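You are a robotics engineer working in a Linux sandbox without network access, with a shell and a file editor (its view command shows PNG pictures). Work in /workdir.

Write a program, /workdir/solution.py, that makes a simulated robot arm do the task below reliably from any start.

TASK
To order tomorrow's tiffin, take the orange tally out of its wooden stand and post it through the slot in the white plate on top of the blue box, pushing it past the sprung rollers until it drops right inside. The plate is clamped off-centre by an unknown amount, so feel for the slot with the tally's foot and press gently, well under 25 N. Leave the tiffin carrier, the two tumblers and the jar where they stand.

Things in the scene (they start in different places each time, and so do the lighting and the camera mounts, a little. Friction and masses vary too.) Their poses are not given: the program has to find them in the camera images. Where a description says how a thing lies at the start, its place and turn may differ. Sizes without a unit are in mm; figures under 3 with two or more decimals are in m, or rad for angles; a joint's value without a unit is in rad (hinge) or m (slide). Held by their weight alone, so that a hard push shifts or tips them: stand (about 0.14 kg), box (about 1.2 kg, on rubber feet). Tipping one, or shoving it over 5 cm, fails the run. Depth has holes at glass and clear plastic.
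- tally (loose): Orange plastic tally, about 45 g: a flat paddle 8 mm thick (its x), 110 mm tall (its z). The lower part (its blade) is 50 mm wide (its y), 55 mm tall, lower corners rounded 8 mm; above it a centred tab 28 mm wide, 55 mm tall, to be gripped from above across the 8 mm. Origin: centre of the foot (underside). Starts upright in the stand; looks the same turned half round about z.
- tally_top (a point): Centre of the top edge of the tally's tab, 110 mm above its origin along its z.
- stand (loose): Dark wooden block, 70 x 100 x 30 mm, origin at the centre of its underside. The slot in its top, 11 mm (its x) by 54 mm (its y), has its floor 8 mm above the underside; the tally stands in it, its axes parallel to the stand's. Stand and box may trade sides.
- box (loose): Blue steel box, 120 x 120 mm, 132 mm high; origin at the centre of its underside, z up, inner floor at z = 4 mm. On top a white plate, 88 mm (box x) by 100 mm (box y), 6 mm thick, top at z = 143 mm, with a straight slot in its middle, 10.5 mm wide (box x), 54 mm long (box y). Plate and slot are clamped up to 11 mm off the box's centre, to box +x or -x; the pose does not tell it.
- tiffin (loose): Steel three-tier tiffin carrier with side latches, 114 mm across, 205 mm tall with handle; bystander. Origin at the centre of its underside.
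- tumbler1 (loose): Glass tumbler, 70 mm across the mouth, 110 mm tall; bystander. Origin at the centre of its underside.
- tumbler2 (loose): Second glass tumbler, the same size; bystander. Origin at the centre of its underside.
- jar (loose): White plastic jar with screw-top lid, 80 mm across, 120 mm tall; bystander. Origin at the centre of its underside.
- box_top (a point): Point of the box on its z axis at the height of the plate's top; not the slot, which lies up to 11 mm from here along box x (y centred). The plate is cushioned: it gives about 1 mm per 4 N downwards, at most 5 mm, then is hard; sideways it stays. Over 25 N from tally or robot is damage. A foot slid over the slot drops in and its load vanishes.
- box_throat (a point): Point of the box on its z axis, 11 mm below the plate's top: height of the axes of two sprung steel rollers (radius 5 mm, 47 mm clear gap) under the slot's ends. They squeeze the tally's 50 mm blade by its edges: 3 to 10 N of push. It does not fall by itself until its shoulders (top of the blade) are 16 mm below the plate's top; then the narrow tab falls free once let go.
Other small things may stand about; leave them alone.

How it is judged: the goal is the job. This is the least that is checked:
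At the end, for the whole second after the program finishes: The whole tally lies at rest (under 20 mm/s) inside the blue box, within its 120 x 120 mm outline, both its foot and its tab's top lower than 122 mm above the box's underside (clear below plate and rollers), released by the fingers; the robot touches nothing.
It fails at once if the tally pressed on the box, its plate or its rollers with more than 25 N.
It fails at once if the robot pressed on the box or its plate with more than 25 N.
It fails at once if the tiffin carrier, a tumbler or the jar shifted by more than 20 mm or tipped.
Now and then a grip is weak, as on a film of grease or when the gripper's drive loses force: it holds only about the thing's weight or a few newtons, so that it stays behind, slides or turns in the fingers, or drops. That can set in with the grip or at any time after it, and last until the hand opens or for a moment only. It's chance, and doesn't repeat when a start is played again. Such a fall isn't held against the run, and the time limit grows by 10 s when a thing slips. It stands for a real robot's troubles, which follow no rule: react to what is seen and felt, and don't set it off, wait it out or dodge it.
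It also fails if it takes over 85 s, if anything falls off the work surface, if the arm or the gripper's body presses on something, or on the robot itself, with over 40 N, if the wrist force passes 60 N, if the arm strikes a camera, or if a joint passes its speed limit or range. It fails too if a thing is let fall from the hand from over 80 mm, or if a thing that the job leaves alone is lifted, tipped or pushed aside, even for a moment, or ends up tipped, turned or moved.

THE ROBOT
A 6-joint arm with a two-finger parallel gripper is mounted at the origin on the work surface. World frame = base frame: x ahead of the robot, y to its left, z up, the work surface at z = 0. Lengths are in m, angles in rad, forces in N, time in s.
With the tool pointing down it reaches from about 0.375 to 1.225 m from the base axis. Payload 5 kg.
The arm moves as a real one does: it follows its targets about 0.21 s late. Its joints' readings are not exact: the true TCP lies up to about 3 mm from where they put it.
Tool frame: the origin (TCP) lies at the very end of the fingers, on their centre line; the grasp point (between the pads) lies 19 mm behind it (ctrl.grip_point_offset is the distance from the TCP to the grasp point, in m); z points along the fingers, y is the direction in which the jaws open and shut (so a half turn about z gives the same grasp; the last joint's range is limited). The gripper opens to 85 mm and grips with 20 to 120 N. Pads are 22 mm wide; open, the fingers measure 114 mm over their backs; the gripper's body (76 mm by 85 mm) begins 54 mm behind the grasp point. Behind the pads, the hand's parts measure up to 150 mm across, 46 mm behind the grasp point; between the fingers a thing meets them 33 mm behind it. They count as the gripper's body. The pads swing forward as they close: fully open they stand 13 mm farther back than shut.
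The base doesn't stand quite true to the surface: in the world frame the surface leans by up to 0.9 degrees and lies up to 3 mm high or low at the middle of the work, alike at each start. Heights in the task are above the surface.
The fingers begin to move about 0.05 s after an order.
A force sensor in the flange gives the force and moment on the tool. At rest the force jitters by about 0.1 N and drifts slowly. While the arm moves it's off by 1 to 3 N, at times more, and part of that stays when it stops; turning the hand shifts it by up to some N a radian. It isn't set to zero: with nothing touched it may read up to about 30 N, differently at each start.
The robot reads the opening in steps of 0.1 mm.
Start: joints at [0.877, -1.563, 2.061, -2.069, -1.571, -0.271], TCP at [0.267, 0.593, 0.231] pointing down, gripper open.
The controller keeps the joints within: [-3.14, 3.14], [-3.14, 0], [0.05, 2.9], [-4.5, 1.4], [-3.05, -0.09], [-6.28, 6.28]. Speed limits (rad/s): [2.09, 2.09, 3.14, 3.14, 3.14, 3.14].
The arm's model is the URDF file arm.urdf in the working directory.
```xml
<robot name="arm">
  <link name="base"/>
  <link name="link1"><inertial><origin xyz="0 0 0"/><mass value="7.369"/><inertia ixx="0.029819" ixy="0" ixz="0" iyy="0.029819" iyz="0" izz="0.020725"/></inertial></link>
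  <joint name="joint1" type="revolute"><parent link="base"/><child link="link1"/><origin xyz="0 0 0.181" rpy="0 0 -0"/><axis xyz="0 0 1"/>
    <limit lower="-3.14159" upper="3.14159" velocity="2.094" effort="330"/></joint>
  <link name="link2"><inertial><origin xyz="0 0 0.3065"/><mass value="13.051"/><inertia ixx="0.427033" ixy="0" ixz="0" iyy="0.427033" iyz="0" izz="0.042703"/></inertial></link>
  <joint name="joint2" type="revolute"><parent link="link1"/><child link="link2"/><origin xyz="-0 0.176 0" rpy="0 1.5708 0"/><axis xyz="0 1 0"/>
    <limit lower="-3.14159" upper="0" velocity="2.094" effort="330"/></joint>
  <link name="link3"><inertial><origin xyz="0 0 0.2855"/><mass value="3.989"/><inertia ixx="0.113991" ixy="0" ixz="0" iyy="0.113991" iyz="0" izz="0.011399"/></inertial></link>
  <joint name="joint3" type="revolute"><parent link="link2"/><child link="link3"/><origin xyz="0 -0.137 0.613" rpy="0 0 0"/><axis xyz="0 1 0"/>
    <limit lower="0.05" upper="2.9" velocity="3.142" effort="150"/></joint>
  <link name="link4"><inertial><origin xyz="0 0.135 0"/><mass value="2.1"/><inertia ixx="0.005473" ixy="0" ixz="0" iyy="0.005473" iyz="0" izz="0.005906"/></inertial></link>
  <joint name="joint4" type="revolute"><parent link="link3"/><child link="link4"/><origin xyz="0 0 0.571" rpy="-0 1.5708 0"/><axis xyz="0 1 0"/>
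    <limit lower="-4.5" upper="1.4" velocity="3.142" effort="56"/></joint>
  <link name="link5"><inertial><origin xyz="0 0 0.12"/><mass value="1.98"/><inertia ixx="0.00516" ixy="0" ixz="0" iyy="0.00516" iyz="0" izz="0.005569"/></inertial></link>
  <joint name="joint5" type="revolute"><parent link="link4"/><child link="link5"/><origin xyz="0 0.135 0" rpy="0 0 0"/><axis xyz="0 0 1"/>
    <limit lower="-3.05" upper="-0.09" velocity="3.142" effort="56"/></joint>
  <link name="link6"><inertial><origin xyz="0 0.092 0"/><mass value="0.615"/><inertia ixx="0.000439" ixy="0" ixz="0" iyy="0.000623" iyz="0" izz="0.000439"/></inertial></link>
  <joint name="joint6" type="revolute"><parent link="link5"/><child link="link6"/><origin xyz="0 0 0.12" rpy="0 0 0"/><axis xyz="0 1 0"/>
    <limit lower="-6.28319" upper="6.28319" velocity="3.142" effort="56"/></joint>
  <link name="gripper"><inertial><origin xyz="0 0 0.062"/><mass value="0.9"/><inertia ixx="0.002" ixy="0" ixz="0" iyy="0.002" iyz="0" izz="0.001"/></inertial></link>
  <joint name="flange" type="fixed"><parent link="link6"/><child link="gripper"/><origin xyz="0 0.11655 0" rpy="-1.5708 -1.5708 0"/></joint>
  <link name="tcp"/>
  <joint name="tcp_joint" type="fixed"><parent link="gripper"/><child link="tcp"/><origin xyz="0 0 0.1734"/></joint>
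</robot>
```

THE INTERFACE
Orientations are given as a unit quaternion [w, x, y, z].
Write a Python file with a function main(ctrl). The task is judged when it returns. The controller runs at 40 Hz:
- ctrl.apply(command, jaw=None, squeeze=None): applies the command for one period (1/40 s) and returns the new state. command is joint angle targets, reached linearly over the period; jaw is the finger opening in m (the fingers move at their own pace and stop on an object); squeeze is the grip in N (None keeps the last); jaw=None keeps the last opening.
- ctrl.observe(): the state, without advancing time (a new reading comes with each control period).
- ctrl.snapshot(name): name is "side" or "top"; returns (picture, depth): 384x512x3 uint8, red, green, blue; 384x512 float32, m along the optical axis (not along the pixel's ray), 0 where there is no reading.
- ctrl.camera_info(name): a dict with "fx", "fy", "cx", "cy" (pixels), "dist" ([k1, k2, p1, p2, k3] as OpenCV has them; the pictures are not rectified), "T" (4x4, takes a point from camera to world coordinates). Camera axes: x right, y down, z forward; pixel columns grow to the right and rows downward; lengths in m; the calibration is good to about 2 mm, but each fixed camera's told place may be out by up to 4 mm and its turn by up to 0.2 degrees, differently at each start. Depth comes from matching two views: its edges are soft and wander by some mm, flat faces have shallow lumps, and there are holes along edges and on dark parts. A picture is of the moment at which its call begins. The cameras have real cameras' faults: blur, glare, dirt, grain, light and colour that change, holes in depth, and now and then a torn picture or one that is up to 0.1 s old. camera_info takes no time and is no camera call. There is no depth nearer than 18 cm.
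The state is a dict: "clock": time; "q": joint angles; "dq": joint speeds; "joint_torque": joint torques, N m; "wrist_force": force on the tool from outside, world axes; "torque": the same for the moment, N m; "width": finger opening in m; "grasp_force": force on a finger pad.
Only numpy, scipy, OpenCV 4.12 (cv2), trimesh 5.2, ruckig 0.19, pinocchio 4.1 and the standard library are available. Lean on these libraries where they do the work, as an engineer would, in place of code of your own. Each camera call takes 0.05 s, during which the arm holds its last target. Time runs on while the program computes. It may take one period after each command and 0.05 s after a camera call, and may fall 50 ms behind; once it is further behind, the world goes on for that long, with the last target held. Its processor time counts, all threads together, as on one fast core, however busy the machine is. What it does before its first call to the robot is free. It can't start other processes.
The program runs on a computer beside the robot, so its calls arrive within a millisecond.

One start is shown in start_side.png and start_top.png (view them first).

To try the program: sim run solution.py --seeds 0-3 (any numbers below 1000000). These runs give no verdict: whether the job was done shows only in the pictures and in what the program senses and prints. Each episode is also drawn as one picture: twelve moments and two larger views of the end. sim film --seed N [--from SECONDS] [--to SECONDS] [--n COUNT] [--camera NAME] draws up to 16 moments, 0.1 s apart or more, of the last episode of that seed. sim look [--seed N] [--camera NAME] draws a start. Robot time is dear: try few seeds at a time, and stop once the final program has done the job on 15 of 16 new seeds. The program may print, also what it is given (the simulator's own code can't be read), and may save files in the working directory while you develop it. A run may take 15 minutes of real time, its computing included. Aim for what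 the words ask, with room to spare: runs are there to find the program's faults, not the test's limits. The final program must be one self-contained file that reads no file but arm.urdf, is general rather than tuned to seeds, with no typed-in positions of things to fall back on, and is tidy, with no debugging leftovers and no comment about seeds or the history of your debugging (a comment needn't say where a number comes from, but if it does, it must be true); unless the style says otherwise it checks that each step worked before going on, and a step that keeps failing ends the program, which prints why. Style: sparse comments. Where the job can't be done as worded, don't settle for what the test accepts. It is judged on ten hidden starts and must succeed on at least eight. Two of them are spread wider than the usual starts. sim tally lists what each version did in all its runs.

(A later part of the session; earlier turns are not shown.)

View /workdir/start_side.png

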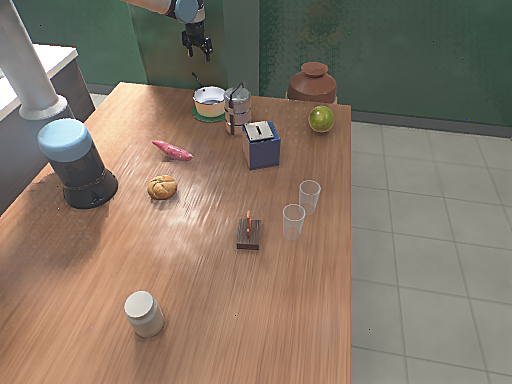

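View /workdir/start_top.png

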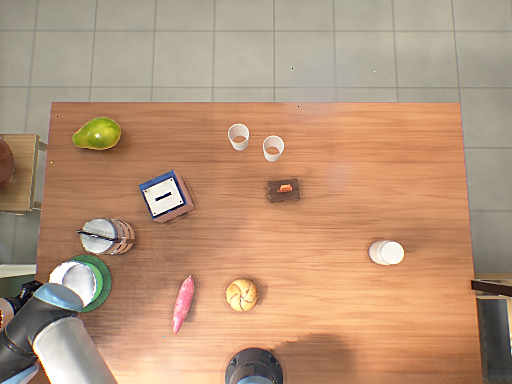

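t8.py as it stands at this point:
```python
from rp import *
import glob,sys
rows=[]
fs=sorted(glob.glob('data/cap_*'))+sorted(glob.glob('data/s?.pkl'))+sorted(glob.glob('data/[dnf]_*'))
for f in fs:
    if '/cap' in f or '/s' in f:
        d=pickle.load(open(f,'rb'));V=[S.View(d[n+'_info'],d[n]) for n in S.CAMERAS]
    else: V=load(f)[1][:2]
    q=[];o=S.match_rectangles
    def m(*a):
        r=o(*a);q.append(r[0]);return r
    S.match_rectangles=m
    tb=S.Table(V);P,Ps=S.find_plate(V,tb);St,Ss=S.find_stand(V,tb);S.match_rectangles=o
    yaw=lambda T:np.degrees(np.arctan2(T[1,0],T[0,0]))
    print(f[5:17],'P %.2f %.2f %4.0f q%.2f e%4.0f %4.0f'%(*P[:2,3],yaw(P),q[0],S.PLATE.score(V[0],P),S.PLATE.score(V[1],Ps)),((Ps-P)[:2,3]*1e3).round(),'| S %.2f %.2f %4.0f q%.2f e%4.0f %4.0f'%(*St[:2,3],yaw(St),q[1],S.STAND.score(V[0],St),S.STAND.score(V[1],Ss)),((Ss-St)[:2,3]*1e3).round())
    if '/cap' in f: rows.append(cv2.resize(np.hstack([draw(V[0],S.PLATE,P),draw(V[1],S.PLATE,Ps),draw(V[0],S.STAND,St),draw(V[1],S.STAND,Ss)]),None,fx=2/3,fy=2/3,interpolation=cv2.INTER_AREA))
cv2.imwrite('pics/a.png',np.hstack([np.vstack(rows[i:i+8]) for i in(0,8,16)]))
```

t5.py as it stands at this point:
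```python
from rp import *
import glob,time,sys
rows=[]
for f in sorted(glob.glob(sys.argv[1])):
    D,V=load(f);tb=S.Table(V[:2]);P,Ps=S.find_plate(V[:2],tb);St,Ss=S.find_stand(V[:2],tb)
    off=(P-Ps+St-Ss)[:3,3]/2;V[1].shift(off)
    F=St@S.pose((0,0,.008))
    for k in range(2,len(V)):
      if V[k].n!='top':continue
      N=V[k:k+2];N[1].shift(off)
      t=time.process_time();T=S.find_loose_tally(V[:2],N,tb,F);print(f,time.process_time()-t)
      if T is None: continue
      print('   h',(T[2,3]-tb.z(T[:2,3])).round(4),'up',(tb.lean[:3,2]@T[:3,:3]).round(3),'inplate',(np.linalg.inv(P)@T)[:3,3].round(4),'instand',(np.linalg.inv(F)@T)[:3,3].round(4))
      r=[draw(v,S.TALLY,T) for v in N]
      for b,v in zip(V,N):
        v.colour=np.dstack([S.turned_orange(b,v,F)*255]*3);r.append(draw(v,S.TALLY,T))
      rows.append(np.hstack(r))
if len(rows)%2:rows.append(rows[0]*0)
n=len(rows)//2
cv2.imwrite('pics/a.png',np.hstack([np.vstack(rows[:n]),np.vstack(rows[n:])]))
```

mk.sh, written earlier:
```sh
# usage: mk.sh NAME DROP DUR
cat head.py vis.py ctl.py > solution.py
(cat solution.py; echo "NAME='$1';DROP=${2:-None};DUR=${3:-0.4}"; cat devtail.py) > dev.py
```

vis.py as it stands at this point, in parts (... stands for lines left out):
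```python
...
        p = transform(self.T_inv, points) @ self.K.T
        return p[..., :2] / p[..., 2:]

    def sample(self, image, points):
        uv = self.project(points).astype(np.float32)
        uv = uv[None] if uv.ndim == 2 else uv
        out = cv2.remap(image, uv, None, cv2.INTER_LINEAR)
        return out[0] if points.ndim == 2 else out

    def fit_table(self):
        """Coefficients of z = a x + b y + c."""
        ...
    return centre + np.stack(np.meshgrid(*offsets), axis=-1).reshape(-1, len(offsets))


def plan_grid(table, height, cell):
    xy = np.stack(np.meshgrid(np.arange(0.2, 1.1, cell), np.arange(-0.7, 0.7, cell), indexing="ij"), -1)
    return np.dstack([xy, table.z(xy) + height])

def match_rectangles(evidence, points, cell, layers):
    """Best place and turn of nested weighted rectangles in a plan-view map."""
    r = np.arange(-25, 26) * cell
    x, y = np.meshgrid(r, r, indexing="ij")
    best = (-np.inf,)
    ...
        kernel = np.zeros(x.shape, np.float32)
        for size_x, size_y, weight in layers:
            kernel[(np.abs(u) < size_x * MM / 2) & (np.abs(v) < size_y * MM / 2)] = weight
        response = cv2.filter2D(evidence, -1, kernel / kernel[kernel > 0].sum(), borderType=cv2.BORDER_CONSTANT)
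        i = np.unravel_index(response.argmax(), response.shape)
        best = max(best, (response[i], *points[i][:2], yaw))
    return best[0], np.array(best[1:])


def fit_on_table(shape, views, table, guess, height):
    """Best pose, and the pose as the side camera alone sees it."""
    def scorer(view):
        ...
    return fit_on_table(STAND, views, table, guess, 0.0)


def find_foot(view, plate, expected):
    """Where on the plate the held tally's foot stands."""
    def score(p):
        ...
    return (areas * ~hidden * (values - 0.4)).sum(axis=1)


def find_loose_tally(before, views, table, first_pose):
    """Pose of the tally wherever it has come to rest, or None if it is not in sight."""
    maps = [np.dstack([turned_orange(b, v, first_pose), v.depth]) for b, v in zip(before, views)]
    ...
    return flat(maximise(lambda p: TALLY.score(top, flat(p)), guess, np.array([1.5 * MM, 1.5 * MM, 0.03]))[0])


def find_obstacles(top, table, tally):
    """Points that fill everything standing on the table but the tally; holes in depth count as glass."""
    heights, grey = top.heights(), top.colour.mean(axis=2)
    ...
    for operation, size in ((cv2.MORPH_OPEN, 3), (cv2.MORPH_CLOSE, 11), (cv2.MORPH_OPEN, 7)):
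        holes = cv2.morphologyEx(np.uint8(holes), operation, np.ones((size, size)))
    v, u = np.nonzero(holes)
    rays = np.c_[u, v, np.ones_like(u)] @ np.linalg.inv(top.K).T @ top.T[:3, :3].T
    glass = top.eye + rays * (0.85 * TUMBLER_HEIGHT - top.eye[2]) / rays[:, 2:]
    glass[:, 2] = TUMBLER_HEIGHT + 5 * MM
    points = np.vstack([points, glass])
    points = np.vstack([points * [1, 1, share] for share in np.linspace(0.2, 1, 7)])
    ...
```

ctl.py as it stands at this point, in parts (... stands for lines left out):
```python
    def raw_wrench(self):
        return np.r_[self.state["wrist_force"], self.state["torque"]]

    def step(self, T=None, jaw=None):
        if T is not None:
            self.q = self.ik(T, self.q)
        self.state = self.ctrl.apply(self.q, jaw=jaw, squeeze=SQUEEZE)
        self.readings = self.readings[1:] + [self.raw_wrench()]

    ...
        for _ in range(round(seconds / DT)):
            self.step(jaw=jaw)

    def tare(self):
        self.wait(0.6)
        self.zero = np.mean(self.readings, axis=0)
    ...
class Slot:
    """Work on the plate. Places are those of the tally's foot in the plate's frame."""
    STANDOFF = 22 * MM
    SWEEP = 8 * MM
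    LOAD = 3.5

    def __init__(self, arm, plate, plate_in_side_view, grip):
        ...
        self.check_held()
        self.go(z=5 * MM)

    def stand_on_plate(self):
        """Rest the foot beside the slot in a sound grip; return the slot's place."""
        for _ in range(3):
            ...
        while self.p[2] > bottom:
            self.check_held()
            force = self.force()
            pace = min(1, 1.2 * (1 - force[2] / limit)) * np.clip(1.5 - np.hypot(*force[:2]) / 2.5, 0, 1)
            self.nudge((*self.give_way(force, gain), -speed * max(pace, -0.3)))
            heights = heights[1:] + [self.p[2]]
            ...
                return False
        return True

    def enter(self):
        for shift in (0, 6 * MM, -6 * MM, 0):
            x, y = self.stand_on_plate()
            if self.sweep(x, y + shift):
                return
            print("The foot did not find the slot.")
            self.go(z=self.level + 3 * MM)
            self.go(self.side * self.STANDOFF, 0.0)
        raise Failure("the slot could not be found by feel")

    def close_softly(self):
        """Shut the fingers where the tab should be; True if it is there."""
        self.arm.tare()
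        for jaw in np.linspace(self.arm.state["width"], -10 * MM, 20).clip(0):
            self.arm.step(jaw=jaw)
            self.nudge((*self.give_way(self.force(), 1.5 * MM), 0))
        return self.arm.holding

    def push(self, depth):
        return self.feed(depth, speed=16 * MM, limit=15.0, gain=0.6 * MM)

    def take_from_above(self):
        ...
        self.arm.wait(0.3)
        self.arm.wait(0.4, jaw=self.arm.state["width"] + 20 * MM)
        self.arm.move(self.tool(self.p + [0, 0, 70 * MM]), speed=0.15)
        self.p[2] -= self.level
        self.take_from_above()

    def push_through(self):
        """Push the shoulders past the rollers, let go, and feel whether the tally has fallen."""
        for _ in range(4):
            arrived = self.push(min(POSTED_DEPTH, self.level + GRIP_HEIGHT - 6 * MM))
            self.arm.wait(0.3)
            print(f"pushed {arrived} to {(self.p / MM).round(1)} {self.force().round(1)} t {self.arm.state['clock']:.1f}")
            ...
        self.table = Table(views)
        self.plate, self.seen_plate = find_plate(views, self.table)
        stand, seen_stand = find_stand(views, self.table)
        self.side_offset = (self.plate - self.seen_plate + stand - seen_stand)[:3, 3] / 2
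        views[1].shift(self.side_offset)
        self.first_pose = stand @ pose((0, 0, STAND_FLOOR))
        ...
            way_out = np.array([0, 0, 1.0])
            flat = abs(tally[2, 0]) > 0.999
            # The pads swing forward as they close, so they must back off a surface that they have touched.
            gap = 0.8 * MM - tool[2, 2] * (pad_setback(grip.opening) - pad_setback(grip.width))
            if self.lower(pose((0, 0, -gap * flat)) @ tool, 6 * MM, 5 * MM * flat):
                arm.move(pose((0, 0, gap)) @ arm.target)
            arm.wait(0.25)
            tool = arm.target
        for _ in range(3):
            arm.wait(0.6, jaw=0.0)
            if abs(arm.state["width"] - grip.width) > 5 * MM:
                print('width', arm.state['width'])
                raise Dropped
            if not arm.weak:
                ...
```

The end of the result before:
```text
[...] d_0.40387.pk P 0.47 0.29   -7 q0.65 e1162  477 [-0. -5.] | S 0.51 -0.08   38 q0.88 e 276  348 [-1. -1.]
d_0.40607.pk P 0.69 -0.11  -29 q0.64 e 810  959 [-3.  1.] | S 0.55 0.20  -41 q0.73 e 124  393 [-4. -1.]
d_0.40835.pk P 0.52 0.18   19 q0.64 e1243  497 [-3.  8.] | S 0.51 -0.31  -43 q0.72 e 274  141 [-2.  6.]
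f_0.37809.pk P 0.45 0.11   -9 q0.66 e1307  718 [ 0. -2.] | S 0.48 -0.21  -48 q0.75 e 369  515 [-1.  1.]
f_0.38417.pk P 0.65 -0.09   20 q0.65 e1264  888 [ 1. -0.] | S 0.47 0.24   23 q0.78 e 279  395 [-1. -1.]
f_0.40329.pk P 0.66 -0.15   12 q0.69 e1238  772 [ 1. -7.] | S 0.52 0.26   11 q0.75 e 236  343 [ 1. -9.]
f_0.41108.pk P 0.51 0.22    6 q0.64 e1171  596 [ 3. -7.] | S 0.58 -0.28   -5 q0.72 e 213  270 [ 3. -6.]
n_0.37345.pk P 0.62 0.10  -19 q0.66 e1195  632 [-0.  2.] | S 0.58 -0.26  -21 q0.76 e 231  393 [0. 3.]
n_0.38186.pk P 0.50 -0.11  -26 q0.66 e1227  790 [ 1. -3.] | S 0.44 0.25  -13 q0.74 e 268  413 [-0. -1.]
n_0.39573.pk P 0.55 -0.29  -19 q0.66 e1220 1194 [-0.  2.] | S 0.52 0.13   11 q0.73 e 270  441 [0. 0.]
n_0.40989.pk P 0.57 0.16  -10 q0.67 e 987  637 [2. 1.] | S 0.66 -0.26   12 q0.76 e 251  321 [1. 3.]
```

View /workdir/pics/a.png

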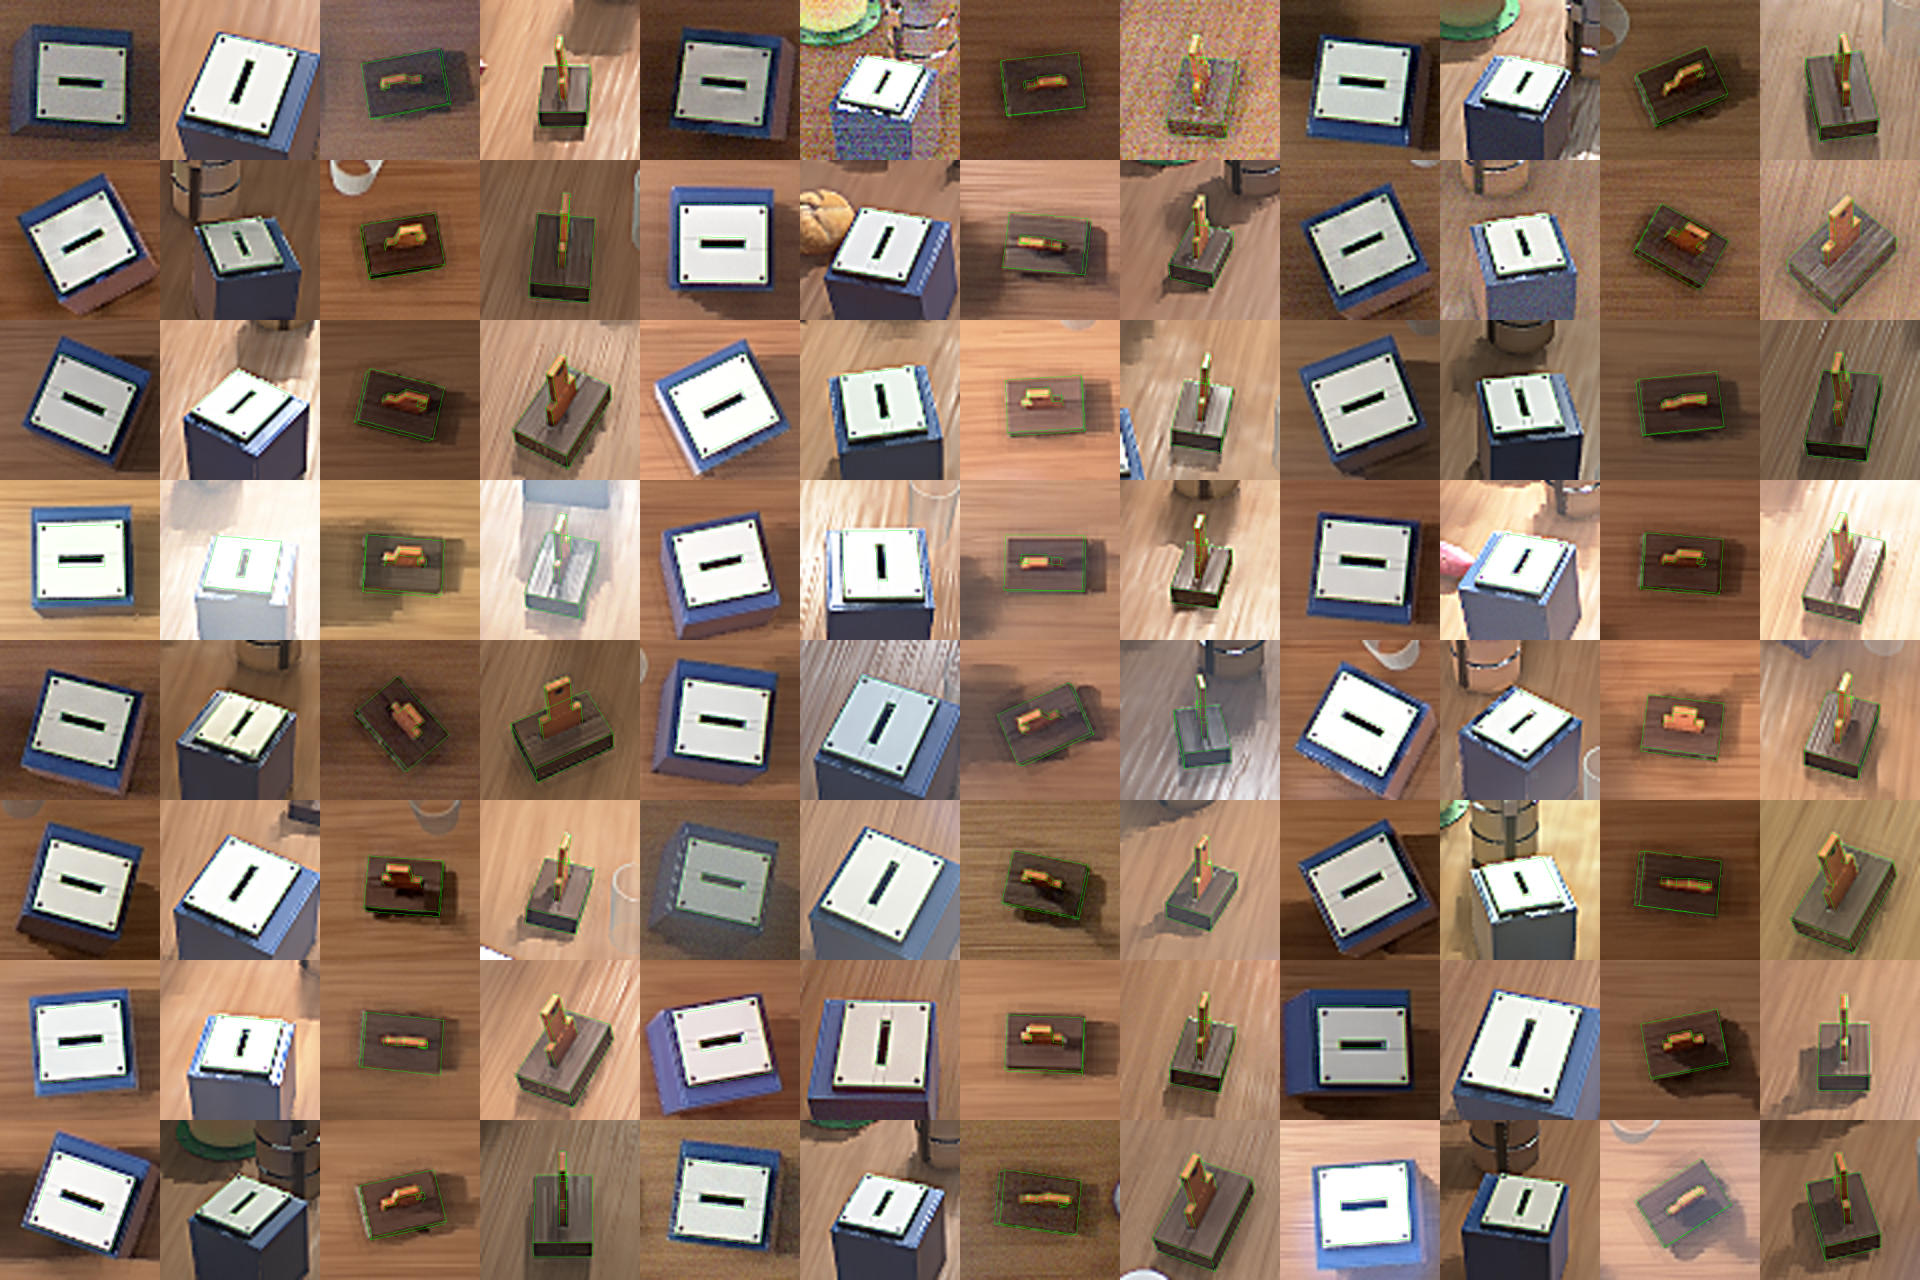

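```bash
cd /workdir; python3 - <<'E'
s=open('vis.py').read()
a=s.index('def fit_on_table');b=s.index('def find_foot')
s=s[:a]+'''def fit_on_table(shape, views, table, guesses, reach, height):
    """Best pose near one of the guesses, and that pose as the side camera alone sees it."""
    def fit(view, guess, reach, turns):
        offsets = np.arange(-reach, reach + MM, 3 * MM)
        return best_fit(lambda p: shape.score(view, table.frame(*p, height)),
                        grid(guess, offsets, offsets, np.radians(turns)), (2 * MM, 2 * MM, 0.03))

    top, side = views
    fits = []
    for guess in guesses:
        best, top_score = fit(top, guess, reach, [-8, -4, 0, 4, 8])
        other, side_score = fit(side, best, 15 * MM, [0])
        fits.append((top_score + side_score, best, other))
    _, best, other = max(fits, key=lambda f: f[0])
    # The side camera is trusted only across its line of sight.
    sight = best[:2] - side.eye[:2]
    across = np.array([-sight[1], sight[0]]) / np.linalg.norm(sight)
    change = other - best
    if abs(across @ change[:2]) < 15 * MM and abs(change[2]) < np.radians(5):
        best = best + np.r_[0.5 * across * (across @ change[:2]), 0.3 * change[2]]
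    return table.frame(*best, height), table.frame(*other[:2], best[2], height)


def near_height(view, height, tolerance):
    heights = view.heights()
    return np.where(np.isnan(heights), 0.4, np.abs(heights - height) < tolerance)


def find_plate(views, table):
    top, height = views[0], PLATE_TOP - 5 * MM
    quality, box = match_rectangles(top, near_height(top, height, 16 * MM), table, height,
                                    [(160, 160, -0.7), (128, 128, 0), (112, 112, 1)])
    if quality < 0.55:
        raise Failure("the box is not in view")
    return fit_on_table(PLATE, views, table, [box, box + [0, 0, np.pi / 2]], 15 * MM, PLATE_TOP)


def find_stand(views, table):
    top = views[0]
    grey = top.colour.mean(axis=2)
    dark = np.clip(3 * (1 - grey / cv2.medianBlur(np.uint8(grey), 81).clip(1)), 0, 1)
    evidence = near_height(top, STAND_TOP, 12 * MM) * (0.6 + 0.4 * dark)
    quality, stand = match_rectangles(top, evidence, table, STAND_TOP,
                                      [(102, 132, -0.7), (70, 100, 1), (24, 60, 0)])
    if quality < 0.35:
        raise Failure("the stand is not in view")
    return fit_on_table(STAND, views, table, [stand], 6 * MM, 0.0)


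'''+s[b:]
a=s.index('def plan_grid');b=s.index("    r = np.arange(-25, 26)")
s=s[:a]+'''def match_rectangles(view, evidence, table, height, layers, cell=4 * MM):
    """Best (x, y, yaw) of nested weighted rectangles in the evidence, laid out in plan at a height."""
    xy = np.stack(np.meshgrid(np.arange(0.2, 1.1, cell), np.arange(-0.7, 0.7, cell), indexing="ij"), axis=-1)
    plan = view.sample(np.float32(evidence), np.dstack([xy, table.z(xy) + height]))
'''+s[b:]
s=s.replace("r = np.arange(-25, 26)","r = np.arange(-29, 30)").replace("cv2.filter2D(evidence,","cv2.filter2D(plan,").replace("*points[i][:2], yaw","*xy[i], yaw")
s=s.replace("""        uv = self.project(points).astype(np.float32)
        uv = uv[None] if uv.ndim == 2 else uv
        out = cv2.remap(image, uv, None, cv2.INTER_LINEAR)
        return out[0] if points.ndim == 2 else out
""","""        return cv2.remap(image, np.float32(self.project(points)), None, cv2.INTER_LINEAR)
""")
a=s.index('def find_loose_tally');b=s.index('def find_obstacles')
s=s[:a]+'''def candidate_poses(top, evidence):
    """Batches of rough poses along the rays through the strongest blobs of evidence."""
    over_table = cv2.dilate(np.uint8(np.abs(top.heights() - 0.1) < 0.12), np.ones((5, 5)))
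    blobs = cv2.GaussianBlur(np.maximum(evidence - 0.3, 0) * over_table, (0, 0), 5)
    leans = np.radians([(0, 0, 0), (25, 0, 0), (90, 0, 0), (0, 30, 0), (0, 60, 0), (0, 90, 0), (0, 115, 0), (0, 150, 0)])
    turns = np.array([pose(rotvec=(0, 0, yaw)) @ pose(rotvec=lean) @ pose(-TALLY_MIDDLE)
                      for yaw in np.radians(np.arange(0, 360, 18)) for lean in leans])
    for _ in range(3):
        peak = cv2.minMaxLoc(blobs)[3]
        cv2.circle(blobs, peak, 16, 0, -1)
        for z in np.arange(5, 210, 12) * MM:
            yield pose(top.at_height(np.array(peak), z)) @ turns


def refine_pose(T, score, step):
    def moved(p):
        return T @ pose(TALLY_MIDDLE + p[:3], p[3:]) @ pose(-TALLY_MIDDLE)

    return moved(maximise(lambda p: score(moved(p)), np.zeros(6), np.repeat([step, 30 * step], 3))[0])


def lying_pose(T, top, table, support):
    """The pose flat on a support of that height that best fits the top view of a rough pose."""
    def flat(p):
        return table.frame(*p, support + 4 * MM) @ pose(rotvec=(0, np.pi / 2, 0)) @ pose(-TALLY_MIDDLE)

    middle = transform(T, TALLY_MIDDLE)
    xy = top.at_height(top.project(middle), table.z(middle[:2]) + support + 4 * MM)[:2]
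    near = np.arange(-6, 7, 3) * MM
    starts = grid(np.r_[xy, np.arctan2(T[1, 2], T[0, 2])], near, near, np.radians([-10, -5, 0, 5, 10]))
    return flat(best_fit(lambda p: TALLY.score(top, flat(p)), starts, (1.5 * MM, 1.5 * MM, 0.03), keep=2)[0])


def find_loose_tally(before, views, table, first_pose):
    """Pose of the tally wherever it has come to rest, or None if it is not in sight."""
    maps = [np.dstack([turned_orange(b, v, first_pose), v.depth]) for b, v in zip(before, views)]

    def covered(poses):
        # A view washed out by glare must not vote a pose down.
        areas = np.array([coverage(v, m, poses) for v, m in zip(views, maps)])
        return np.maximum(areas, 0.1 * areas).sum(axis=0)

    def area(T):
        return covered(T[None])[0]

    def edges(T):
        return sum(TALLY.score(view, T) for view in views)

    rough = [pair for poses in candidate_poses(views[0], maps[0][..., 0]) for pair in zip(covered(poses), poses)]
    rough = sorted(rough, key=lambda pair: -pair[0])[:10]
    best = max((refine_pose(T, area, 5 * MM) for _, T in rough), key=area)
    print('loose', area(best) / MM ** 2)
    if area(best) < 300 * MM ** 2:
        return None
    options = [(1.0, best), (1.0, refine_pose(best, edges, 1.5 * MM))]
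    options += [(1.2, lying_pose(best, views[0], table, support)) for support in (0.0, STAND_TOP, PLATE_TOP)]
    print([(round(edges(T)), round(area(T) / MM ** 2)) for _, T in options])
    return max((o for o in options if area(o[1]) > 0.6 * area(best)), key=lambda o: o[0] * edges(o[1]))[1]


'''+s[b:]
s=s.replace("""    rays = np.c_[u, v, np.ones_like(u)] @ np.linalg.inv(top.K).T @ top.T[:3, :3].T
    glass = top.eye + rays * (0.85 * TUMBLER_HEIGHT - top.eye[2]) / rays[:, 2:]
""","""    glass = top.at_height(np.c_[u, v], 0.85 * TUMBLER_HEIGHT)
""")
s=s.replace("    def sample(self",'''    def at_height(self, pixels, z):
        """Where the pixels' rays reach the height z."""
        rays = np.insert(pixels, 2, 1, axis=-1) @ np.linalg.inv(self.K).T @ self.T[:3, :3].T
        return self.eye + rays * (z - self.eye[2]) / rays[..., 2:]

    def sample(self''')
open('vis.py','w').write(s)

s=open('ctl.py').read()
s=s.replace("""    def step(self, T=None, jaw=None):""","""    def step(self, T=None, jaw=None, squeeze=SQUEEZE):""").replace("jaw=jaw, squeeze=SQUEEZE)","jaw=jaw, squeeze=squeeze)")
s=s.replace("    def tare(self):",'''    def close(self, width):
        """Shut the fingers gently on a thing of that width, then build up the squeeze."""
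        for jaw in np.arange(self.state["width"], width - 6 * MM, -70 * MM * DT):
            self.step(jaw=jaw, squeeze=20.0)
        for squeeze in np.linspace(20.0, SQUEEZE, 8):
            self.step(jaw=0.0, squeeze=squeeze)
        self.wait(0.15)

    def tare(self):''')
s=s.replace("""            arm.wait(0.6, jaw=0.0)
            if abs(arm.state["width"] - grip.width) > 5 * MM:
                print('width', arm.state['width'])""","""            arm.close(grip.width)
            if not arm.holding or abs(arm.state["width"] - grip.width) > 7 * MM:""")
s=s.replace("gap = 0.8 * MM - tool[2, 2] * (pad","gap = 0.6 * MM - tool[2, 2] * (0.8 * MM + pad")
a=s.index("    def stand_on_plate");b=s.index("    def feed(")
s=s[:a]+'''    def stand_on_plate(self, fresh_grip):
        """Rest the foot beside the slot in a sound grip; return the slot's place."""
        for tries in range(4):
            firm = self.touch(lowest=-11 * MM)
            slot = self.sight_slot()
            print(f"touch {firm} level {self.level / MM:.1f} slot {(slot / MM).round(1)} t {self.arm.state['clock']:.1f}")
            askew = tries == 0 and abs(slot[1]) > 10 * MM
            slipped = not firm or self.arm.weak or abs(self.level) > 9 * MM
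            if not (askew or slipped or fresh_grip):
                return slot
            print("The tally may have slipped in the fingers: gripping it afresh.")
            self.reseat(self.p[1] - askew * np.clip(slot[1], -12 * MM, 12 * MM))
            self.go(y=0.0)
            fresh_grip = False
        raise Failure("the tally will not stay firm in the fingers")

    def sweep(self, x, y, reach):
        """Slide the loaded foot across the slot; True once it has dropped in and is centred."""
        self.go(z=self.level + 2 * MM)
        self.go(x + self.side * reach, y)
        if not self.touch(lowest=self.level - 4 * MM):
            return self.feel_wall()
        loads = [self.force()[2]] * 20
        while self.side * (self.p[0] - x) > -reach:
            self.check_held()
            if self.arm.weak:
                return False
            self.nudge((-self.side * 4.5 * MM, 0, 0))
            force = self.force()
            loads = loads[1:] + [force[2]]
            if force[2] < 0.5 * np.median(loads) or self.side * force[0] > 4.5:
                self.p[0] = self.foot()[0] - self.side * 0.6 * MM
                return self.feel_wall()
        return False

    def feel_wall(self):
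        """Dip the foot, find the slot's far wall with it and back off to the middle."""
        if not self.feed(depth=7 * MM, speed=5 * MM, limit=7.0, gain=2.5 * MM):
            return False
        self.arm.wait(0.3)
        start = self.p[0]
        while abs(self.p[0] - start) < 7 * MM:
            self.check_held()
            self.nudge((-self.side * 3 * MM, 0, 0))
            force = self.force()
            if self.side * force[0] > 1.2:
                self.p[0] = self.foot()[0] + self.side * 1.4 * MM
                print(f"in slot at {(self.p / MM).round(1)} {force.round(1)} t {self.arm.state['clock']:.1f}")
                self.nudge((0, 0, 0))
                self.arm.wait(0.3)
                return self.force()[2] < 3.0
        return False

'''+s[b:]
s=s.replace("np.clip(1.5 - np.hypot(*force[:2]) / 2.5, 0, 1)","np.clip(1.5 - np.hypot(*force[:2]) / 2.0, 0, 1)").replace("gain=0.6 * MM","gain=0.9 * MM")
a=s.index("    def enter(self)");b=s.index("    def close_softly")
s=s[:a]+'''    def enter(self):
        """Get the foot into the slot, leaning less on the camera and sweeping wider if a try fails."""
        for tries, shift in enumerate((0, 0, 6 * MM, -6 * MM)):
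            x, y = self.stand_on_plate(fresh_grip=tries == 1)
            if tries == 1:
                x, y = np.clip((x, y), -3 * MM, 3 * MM)
            if self.sweep(x, y + shift, 11 * MM if tries else 8 * MM):
                return
            print("The foot did not find the slot.")
            self.go(z=self.level + 3 * MM)
            self.go(self.side * self.STANDOFF, 0.0)
        raise Failure("the slot could not be found by feel")

'''+s[b:]
s=s.replace("    SWEEP = 8 * MM\n","")
s=s.replace("        self.p[2] -= self.level\n","        self.p = np.array([self.p[0] / 2, 0, self.p[2] - self.level])\n")
s=s.replace("""        for _ in range(4):
            arrived""","""        for _ in range(7):
            arrived""")
s=s.replace("self.side_offset = (self.plate - self.seen_plate + stand - seen_stand)[:3, 3] / 2","""offsets = np.array([self.plate - self.seen_plate, stand - seen_stand])[:, :3, 3]
        self.side_offset = offsets.mean(axis=0) if np.ptp(offsets, axis=0).max() < 7 * MM else offsets[0]""")
open('ctl.py','w').write(s)
E
sh mk.sh n; export OMP_NUM_THREADS=1; python3 t8.py | cut -c1-125; python3 t5.py 'data/[def]_*'
```

View /workdir/pics/a.png

```text
cap_0.375292 P 0.57 -0.27   -5 q0.92 e 933 1151 [ 1. -5.] | S 0.45 0.19   10 q0.80 e 188  416 [ 0. -5.]
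cap_0.375834 P 0.63 0.22   28 q0.89 e1224  560 [-2.  4.] | S 0.67 -0.15    9 q0.72 e 386  326 [-2.  5.]
cap_0.376667 P 0.54 0.08  155 q0.85 e1011  749 [ 4. -4.] | S 0.54 -0.27  -16 q0.77 e 185  515 [ 4. -3.]
cap_0.377170 P 0.56 0.09    2 q0.92 e 574  139 [-3. -8.] | S 0.59 -0.09   -4 q0.75 e 172  262 [-2. -6.]
cap_0.377705 P 0.56 0.11  166 q0.89 e1212  770 [ 1. -7.] | S 0.55 -0.20  -49 q0.72 e 176  348 [ 1. -6.]
cap_0.379627 P 0.63 -0.18  162 q0.87 e1212  980 [ 1. -1.] | S 0.69 0.09   -6 q0.72 e 390  359 [ 2. -2.]
cap_0.380823 P 0.51 0.10    4 q0.91 e 879  557 [  1. -11.] | S 0.40 -0.23   -7 q0.82 e 168  454 [ 0. -6.]
cap_0.382215 P 0.44 0.21  161 q0.85 e 819  697 [-3. -1.] | S 0.61 -0.12   12 q0.81 e 233  301 [-4.  2.]
cap_0.386041 P 0.49 0.23   -7 q0.89 e 960  568 [1. 3.] | S 0.48 -0.11    5 q0.78 e 133  289 [2. 3.]
cap_0.387166 P 0.42 -0.08    0 q0.90 e 967  886 [-2.  9.] | S 0.45 0.26   -4 q0.74 e 250  334 [-2. 12.]
cap_0.387245 P 0.52 -0.07   24 q0.86 e 770  846 [ 4. -2.] | S 0.63 0.13    2 q0.72 e 195  453 [ 3. -0.]
cap_0.387716 P 0.70 -0.09   12 q0.91 e 359  692 [ 6. -3.] | S 0.49 0.20   -1 q0.80 e 103  514 [ 6. -4.]
cap_0.388150 P 0.63 -0.23  172 q0.90 e1212  850 [ 0. -4.] | S 0.51 0.25   25 q0.69 e 174  225 [-0. -4.]
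cap_0.388538 P 0.64 -0.29  167 q0.92 e 422  947 [-1. -4.] | S 0.56 0.18  -11 q0.81 e 299  274 [ 0. -4.]
cap_0.393214 P 0.56 -0.27    9 q0.90 e 656  975 [-3. -1.] | S 0.61 0.09   -3 q0.73 e 221  398 [-4.  0.]
cap_0.394643 P 0.48 0.14  173 q0.89 e 995  742 [-1. -4.] | S 0.47 -0.34   -9 q0.79 e 244  456 [-1.  1.]
cap_0.397523 P 0.50 0.23   -6 q0.90 e1263  608 [ 2. -5.] | S 0.70 -0.15   22 q0.76 e 312  397 [ 1. -2.]
cap_0.398855 P 0.61 0.13   24 q0.85 e1231  689 [-0.  2.] | S 0.66 -0.29  -32 q0.72 e 245  347 [-0.  4.]
cap_0.398899 P 0.61 0.10   23 q0.87 e1103  794 [1. 6.] | S 0.52 -0.21    7 q0.84 e 226  419 [-0.  5.]
cap_0.406155 P 0.43 0.11   -5 q0.89 e1235  507 [-1.  0.] | S 0.57 -0.16   -4 q0.82 e 245  468 [-1.  3.]
cap_0.408678 P 0.60 0.16  152 q0.90 e1223  716 [ 1. -2.] | S 0.69 -0.05   -8 q0.75 e 205  360 [ 1. -0.]
cap_0.409948 P 0.57 0.21   27 q0.86 e1038  585 [1. 5.] | S 0.42 -0.33   -8 q0.83 e 150  367 [2. 5.]
cap_0.410613 P 0.54 -0.33    1 q0.93 e 813 1148 [-1.  7.] | S 0.55 0.09   12 q0.80 e 246  307 [-1. 10.]
cap_0.410788 P 0.49 0.15    3 q0.89 e 661  724 [ 3. -2.] | S 0.56 -0.09   31 q0.84 e 198  333 [ 3. -3.]
s0.pkl P 0.53 0.26   13 q0.89 e 446  527 [-2. -2.] | S 0.55 -0.13    1 q0.82 e 330  556 [-2.  2.]
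s1.pkl P 0.55 -0.14   -5 q0.88 e1202  925 [  4. -10.] | S 0.54 0.29   12 q0.75 e 254  292 [  3. -12.]
s2.pkl P 0.58 0.30  154 q0.89 e1181  605 [-1.  0.] | S 0.55 -0.24  -23 q0.78 e 241  400 [-2.  5.]
s3.pkl P 0.55 -0.29  160 q0.90 e1219 1187 [-0.  3.] | S 0.52 0.13   11 q0.76 e 271  439 [-0.  1.]
s4.pkl P 0.62 0.10  161 q0.86 e1196  633 [-0.  2.] | S 0.58 -0.26  -22 q0.76 e 230  401 [0. 3.]
s5.pkl P 0.50 -0.11  154 q0.84 e1228  778 [ 1. -3.] | S 0.44 0.25  -13 q0.75 e 272  410 [-0. -0.]
s6.pkl P 0.57 0.16  170 q0.91 e 984  599 [2. 1.] | S 0.66 -0.26   11 q0.79 e 234  313 [1. 4.]
s7.pkl P 0.63 -0.23   19 q0.91 e1243  826 [-0.  1.] | S 0.44 0.20  -37 q0.79 e 273  416 [-1.  3.]
d_0.37975.pk P 0.42 0.34  159 q0.89 e 342  562 [1. 2.] | S 0.48 -0.27  -28 q0.70 e 156  370 [ 2. -0.]
d_0.38087.pk P 0.56 -0.18   24 q0.89 e 738  947 [-4.  1.] | S 0.49 0.14   -7 q0.78 e 148  330 [-5. -1.]
d_0.39253.pk P 0.41 -0.11  158 q0.85 e1176  863 [-2. -0.] | S 0.58 0.04  -12 q0.77 e 212  301 [-3. -0.]
d_0.40387.pk P 0.47 0.29   -7 q0.89 e1162  478 [-0. -5.] | S 0.51 -0.08   38 q0.88 e 276  348 [-1. -1.]
d_0.40607.pk P 0.69 -0.11  151 q0.85 e 815  958 [-3.  1.] | S 0.55 0.20  -41 q0.75 e 124  393 [-4. -1.]
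d_0.40835.pk P 0.52 0.18   20 q0.87 e1243  497 [-3.  8.] | S 0.51 -0.31  -43 q0.72 e 274  141 [-2.  6.]
f_0.37809.pk P 0.45 0.11   -9 q0.86 e1308  718 [ 0. -2.] | S 0.48 -0.21  -48 q0.74 e 369  515 [-1.  1.]
f_0.38417.pk P 0.65 -0.09   20 q0.88 e1266  888 [ 1. -0.] | S 0.47 0.24   23 q0.78 e 279  395 [-1. -1.]
f_0.40329.pk P 0.66 -0.15   12 q0.87 e1238  772 [ 1. -7.] | S 0.52 0.26   11 q0.77 e 236  343 [ 1. -9.]
f_0.41108.pk P 0.51 0.22    7 q0.90 e1169  597 [ 3. -7.] | S 0.58 -0.28   -5 q0.73 e 213  270 [ 3. -6.]
n_0.37345.pk P 0.62 0.10  161 q0.86 e1195  632 [-0.  2.] | S 0.58 -0.26  -21 q0.76 e 231  393 [0. 3.]
n_0.38186.pk P 0.50 -0.11  154 q0.84 e1226  790 [ 1. -3.] | S 0.44 0.25  -13 q0.75 e 268  413 [-0. -1.]
n_0.39573.pk P 0.55 -0.29  161 q0.90 e1220 1194 [-0.  2.] | S 0.52 0.13   11 q0.73 e 270  441 [0. 0.]
n_0.40989.pk P 0.57 0.16  170 q0.89 e 997  637 [2. 1.] | S 0.66 -0.26   12 q0.77 e 251  321 [1. 3.]
loose 1185.7455912544099
[(179, 1186), (203, 1130), (143, -163), (146, -130), (113, -205)]
data/d_0.37975.pkl 1.080347551
   h 0.0145 up [-0.084  0.079  0.993] inplate [-0.2708  0.5496 -0.1285] instand [-0.0046  0.0023  0.0065]
loose 2386.4244166323006
[(312, 2386), (457, 2035), (373, 1814), (231, 566), (168, 338)]
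data/d_0.38087.pkl 1.180736617
   h 0.0083 up [-0.999  0.049 -0.015] inplate [ 0.2314  0.0377 -0.1347] instand [ 0.2857 -0.1577  0.0003]
loose 1198.7372641897916
[(304, 1199), (318, 1168), (418, -25), (399, -24), (535, -155)]
data/d_0.39253.pkl 1.1019555260000002
   h 0.1449 up [-0.004  0.001  1.   ] inplate [0.0224 0.0017 0.0019] instand [-0.1549 -0.1825  0.1369]
loose 1002.3331605623571
[(217, 1002), (311, 669), (240, -137), (239, -129), (125, -196)]
data/d_0.40387.pkl 0.9329551809999987
   h 0.0234 up [0.014 0.506 0.862] inplate [ 0.0741 -0.3521 -0.1196] instand [-0.0033  0.0143  0.0154]
loose 3580.812829081076
[(407, 3581), (459, 3470), (401, 3370), (304, 2610), (226, 1440)]
data/d_0.40607.pkl 0.7763857030000008
   h 0.004 up [-1.  0.  0.] inplate [ 0.2056 -0.173  -0.139 ] instand [ 0.0763 -0.013  -0.004 ]
loose 794.1954493755021
[(334, 794), (361, 720), (430, 26), (412, -9), (436, -169)]
data/d_0.40835.pkl 0.9552608339999988
   h 0.144 up [0.    0.018 1.   ] inplate [ 0.0237 -0.0024  0.001 ] instand [-0.3162  0.3907  0.136 ]
loose 539.4150812963732
[(396, 539), (474, 456), (368, -58), (475, -51), (456, -192)]
data/e_0.38087.pkl 1.1793010049999992
   h 0.1457 up [-0.021 -0.041  0.999] inplate [ 0.0315 -0.0035  0.0027] instand [ 0.135  -0.2952  0.1377]
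loose 1208.6926783662875
[(300, 1209), (313, 1186), (417, -27), (406, -23), (538, -160)]
data/e_0.39253.pkl 0.9687663789999981
   h 0.1454 up [ 0.001 -0.001  1.   ] inplate [0.0217 0.0019 0.0024] instand [-0.1542 -0.1827  0.1374]
loose 971.0881547255844
[(231, 971), (320, 604), (196, -189), (231, -124), (190, -192)]
data/e_0.40387.pkl 1.3793934029999981
   h 0.0191 up [0.012 0.493 0.87 ] inplate [ 0.0728 -0.3517 -0.1239] instand [-0.0039  0.0154  0.0111]
loose 4215.384352762829
[(473, 4215), (646, 3972), (619, 3914), (344, 2710), (240, 1416)]
data/f_0.37809.pkl 1.2745534250000006
   h 0.004 up [-1.  0.  0.] inplate [ 0.1278 -0.3288 -0.139 ] instand [ 0.0449  0.0119 -0.004 ]
loose 1455.383881397603
[(521, 1455), (535, 1438), (282, -120), (241, -102), (236, -67)]
data/f_0.38417.pkl 1.1429647070000009
   h 0.0293 up [-0.499  0.171  0.85 ] inplate [-0.0527  0.369  -0.1137] instand [-0.0004 -0.0053  0.0213]
loose 2115.530224792208
[(345, 2116), (458, 2019), (543, 2035), (309, 1954), (237, 1461)]
data/f_0.40329.pkl 1.028967809000001
   h 0.004 up [-1. -0.  0.] inplate [ 0.0184  0.3389 -0.139 ] instand [ 0.0735 -0.0895 -0.004 ]
loose 3616.192268948809
[(445, 3616), (511, 3566), (490, 3552), (259, 2157), (218, 1550)]
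data/f_0.41108.pkl 0.7718011779999969
   h 0.004 up [-1.  0.  0.] inplate [ 0.0753 -0.3544 -0.139 ] instand [ 0.0276  0.1572 -0.004 ]
```

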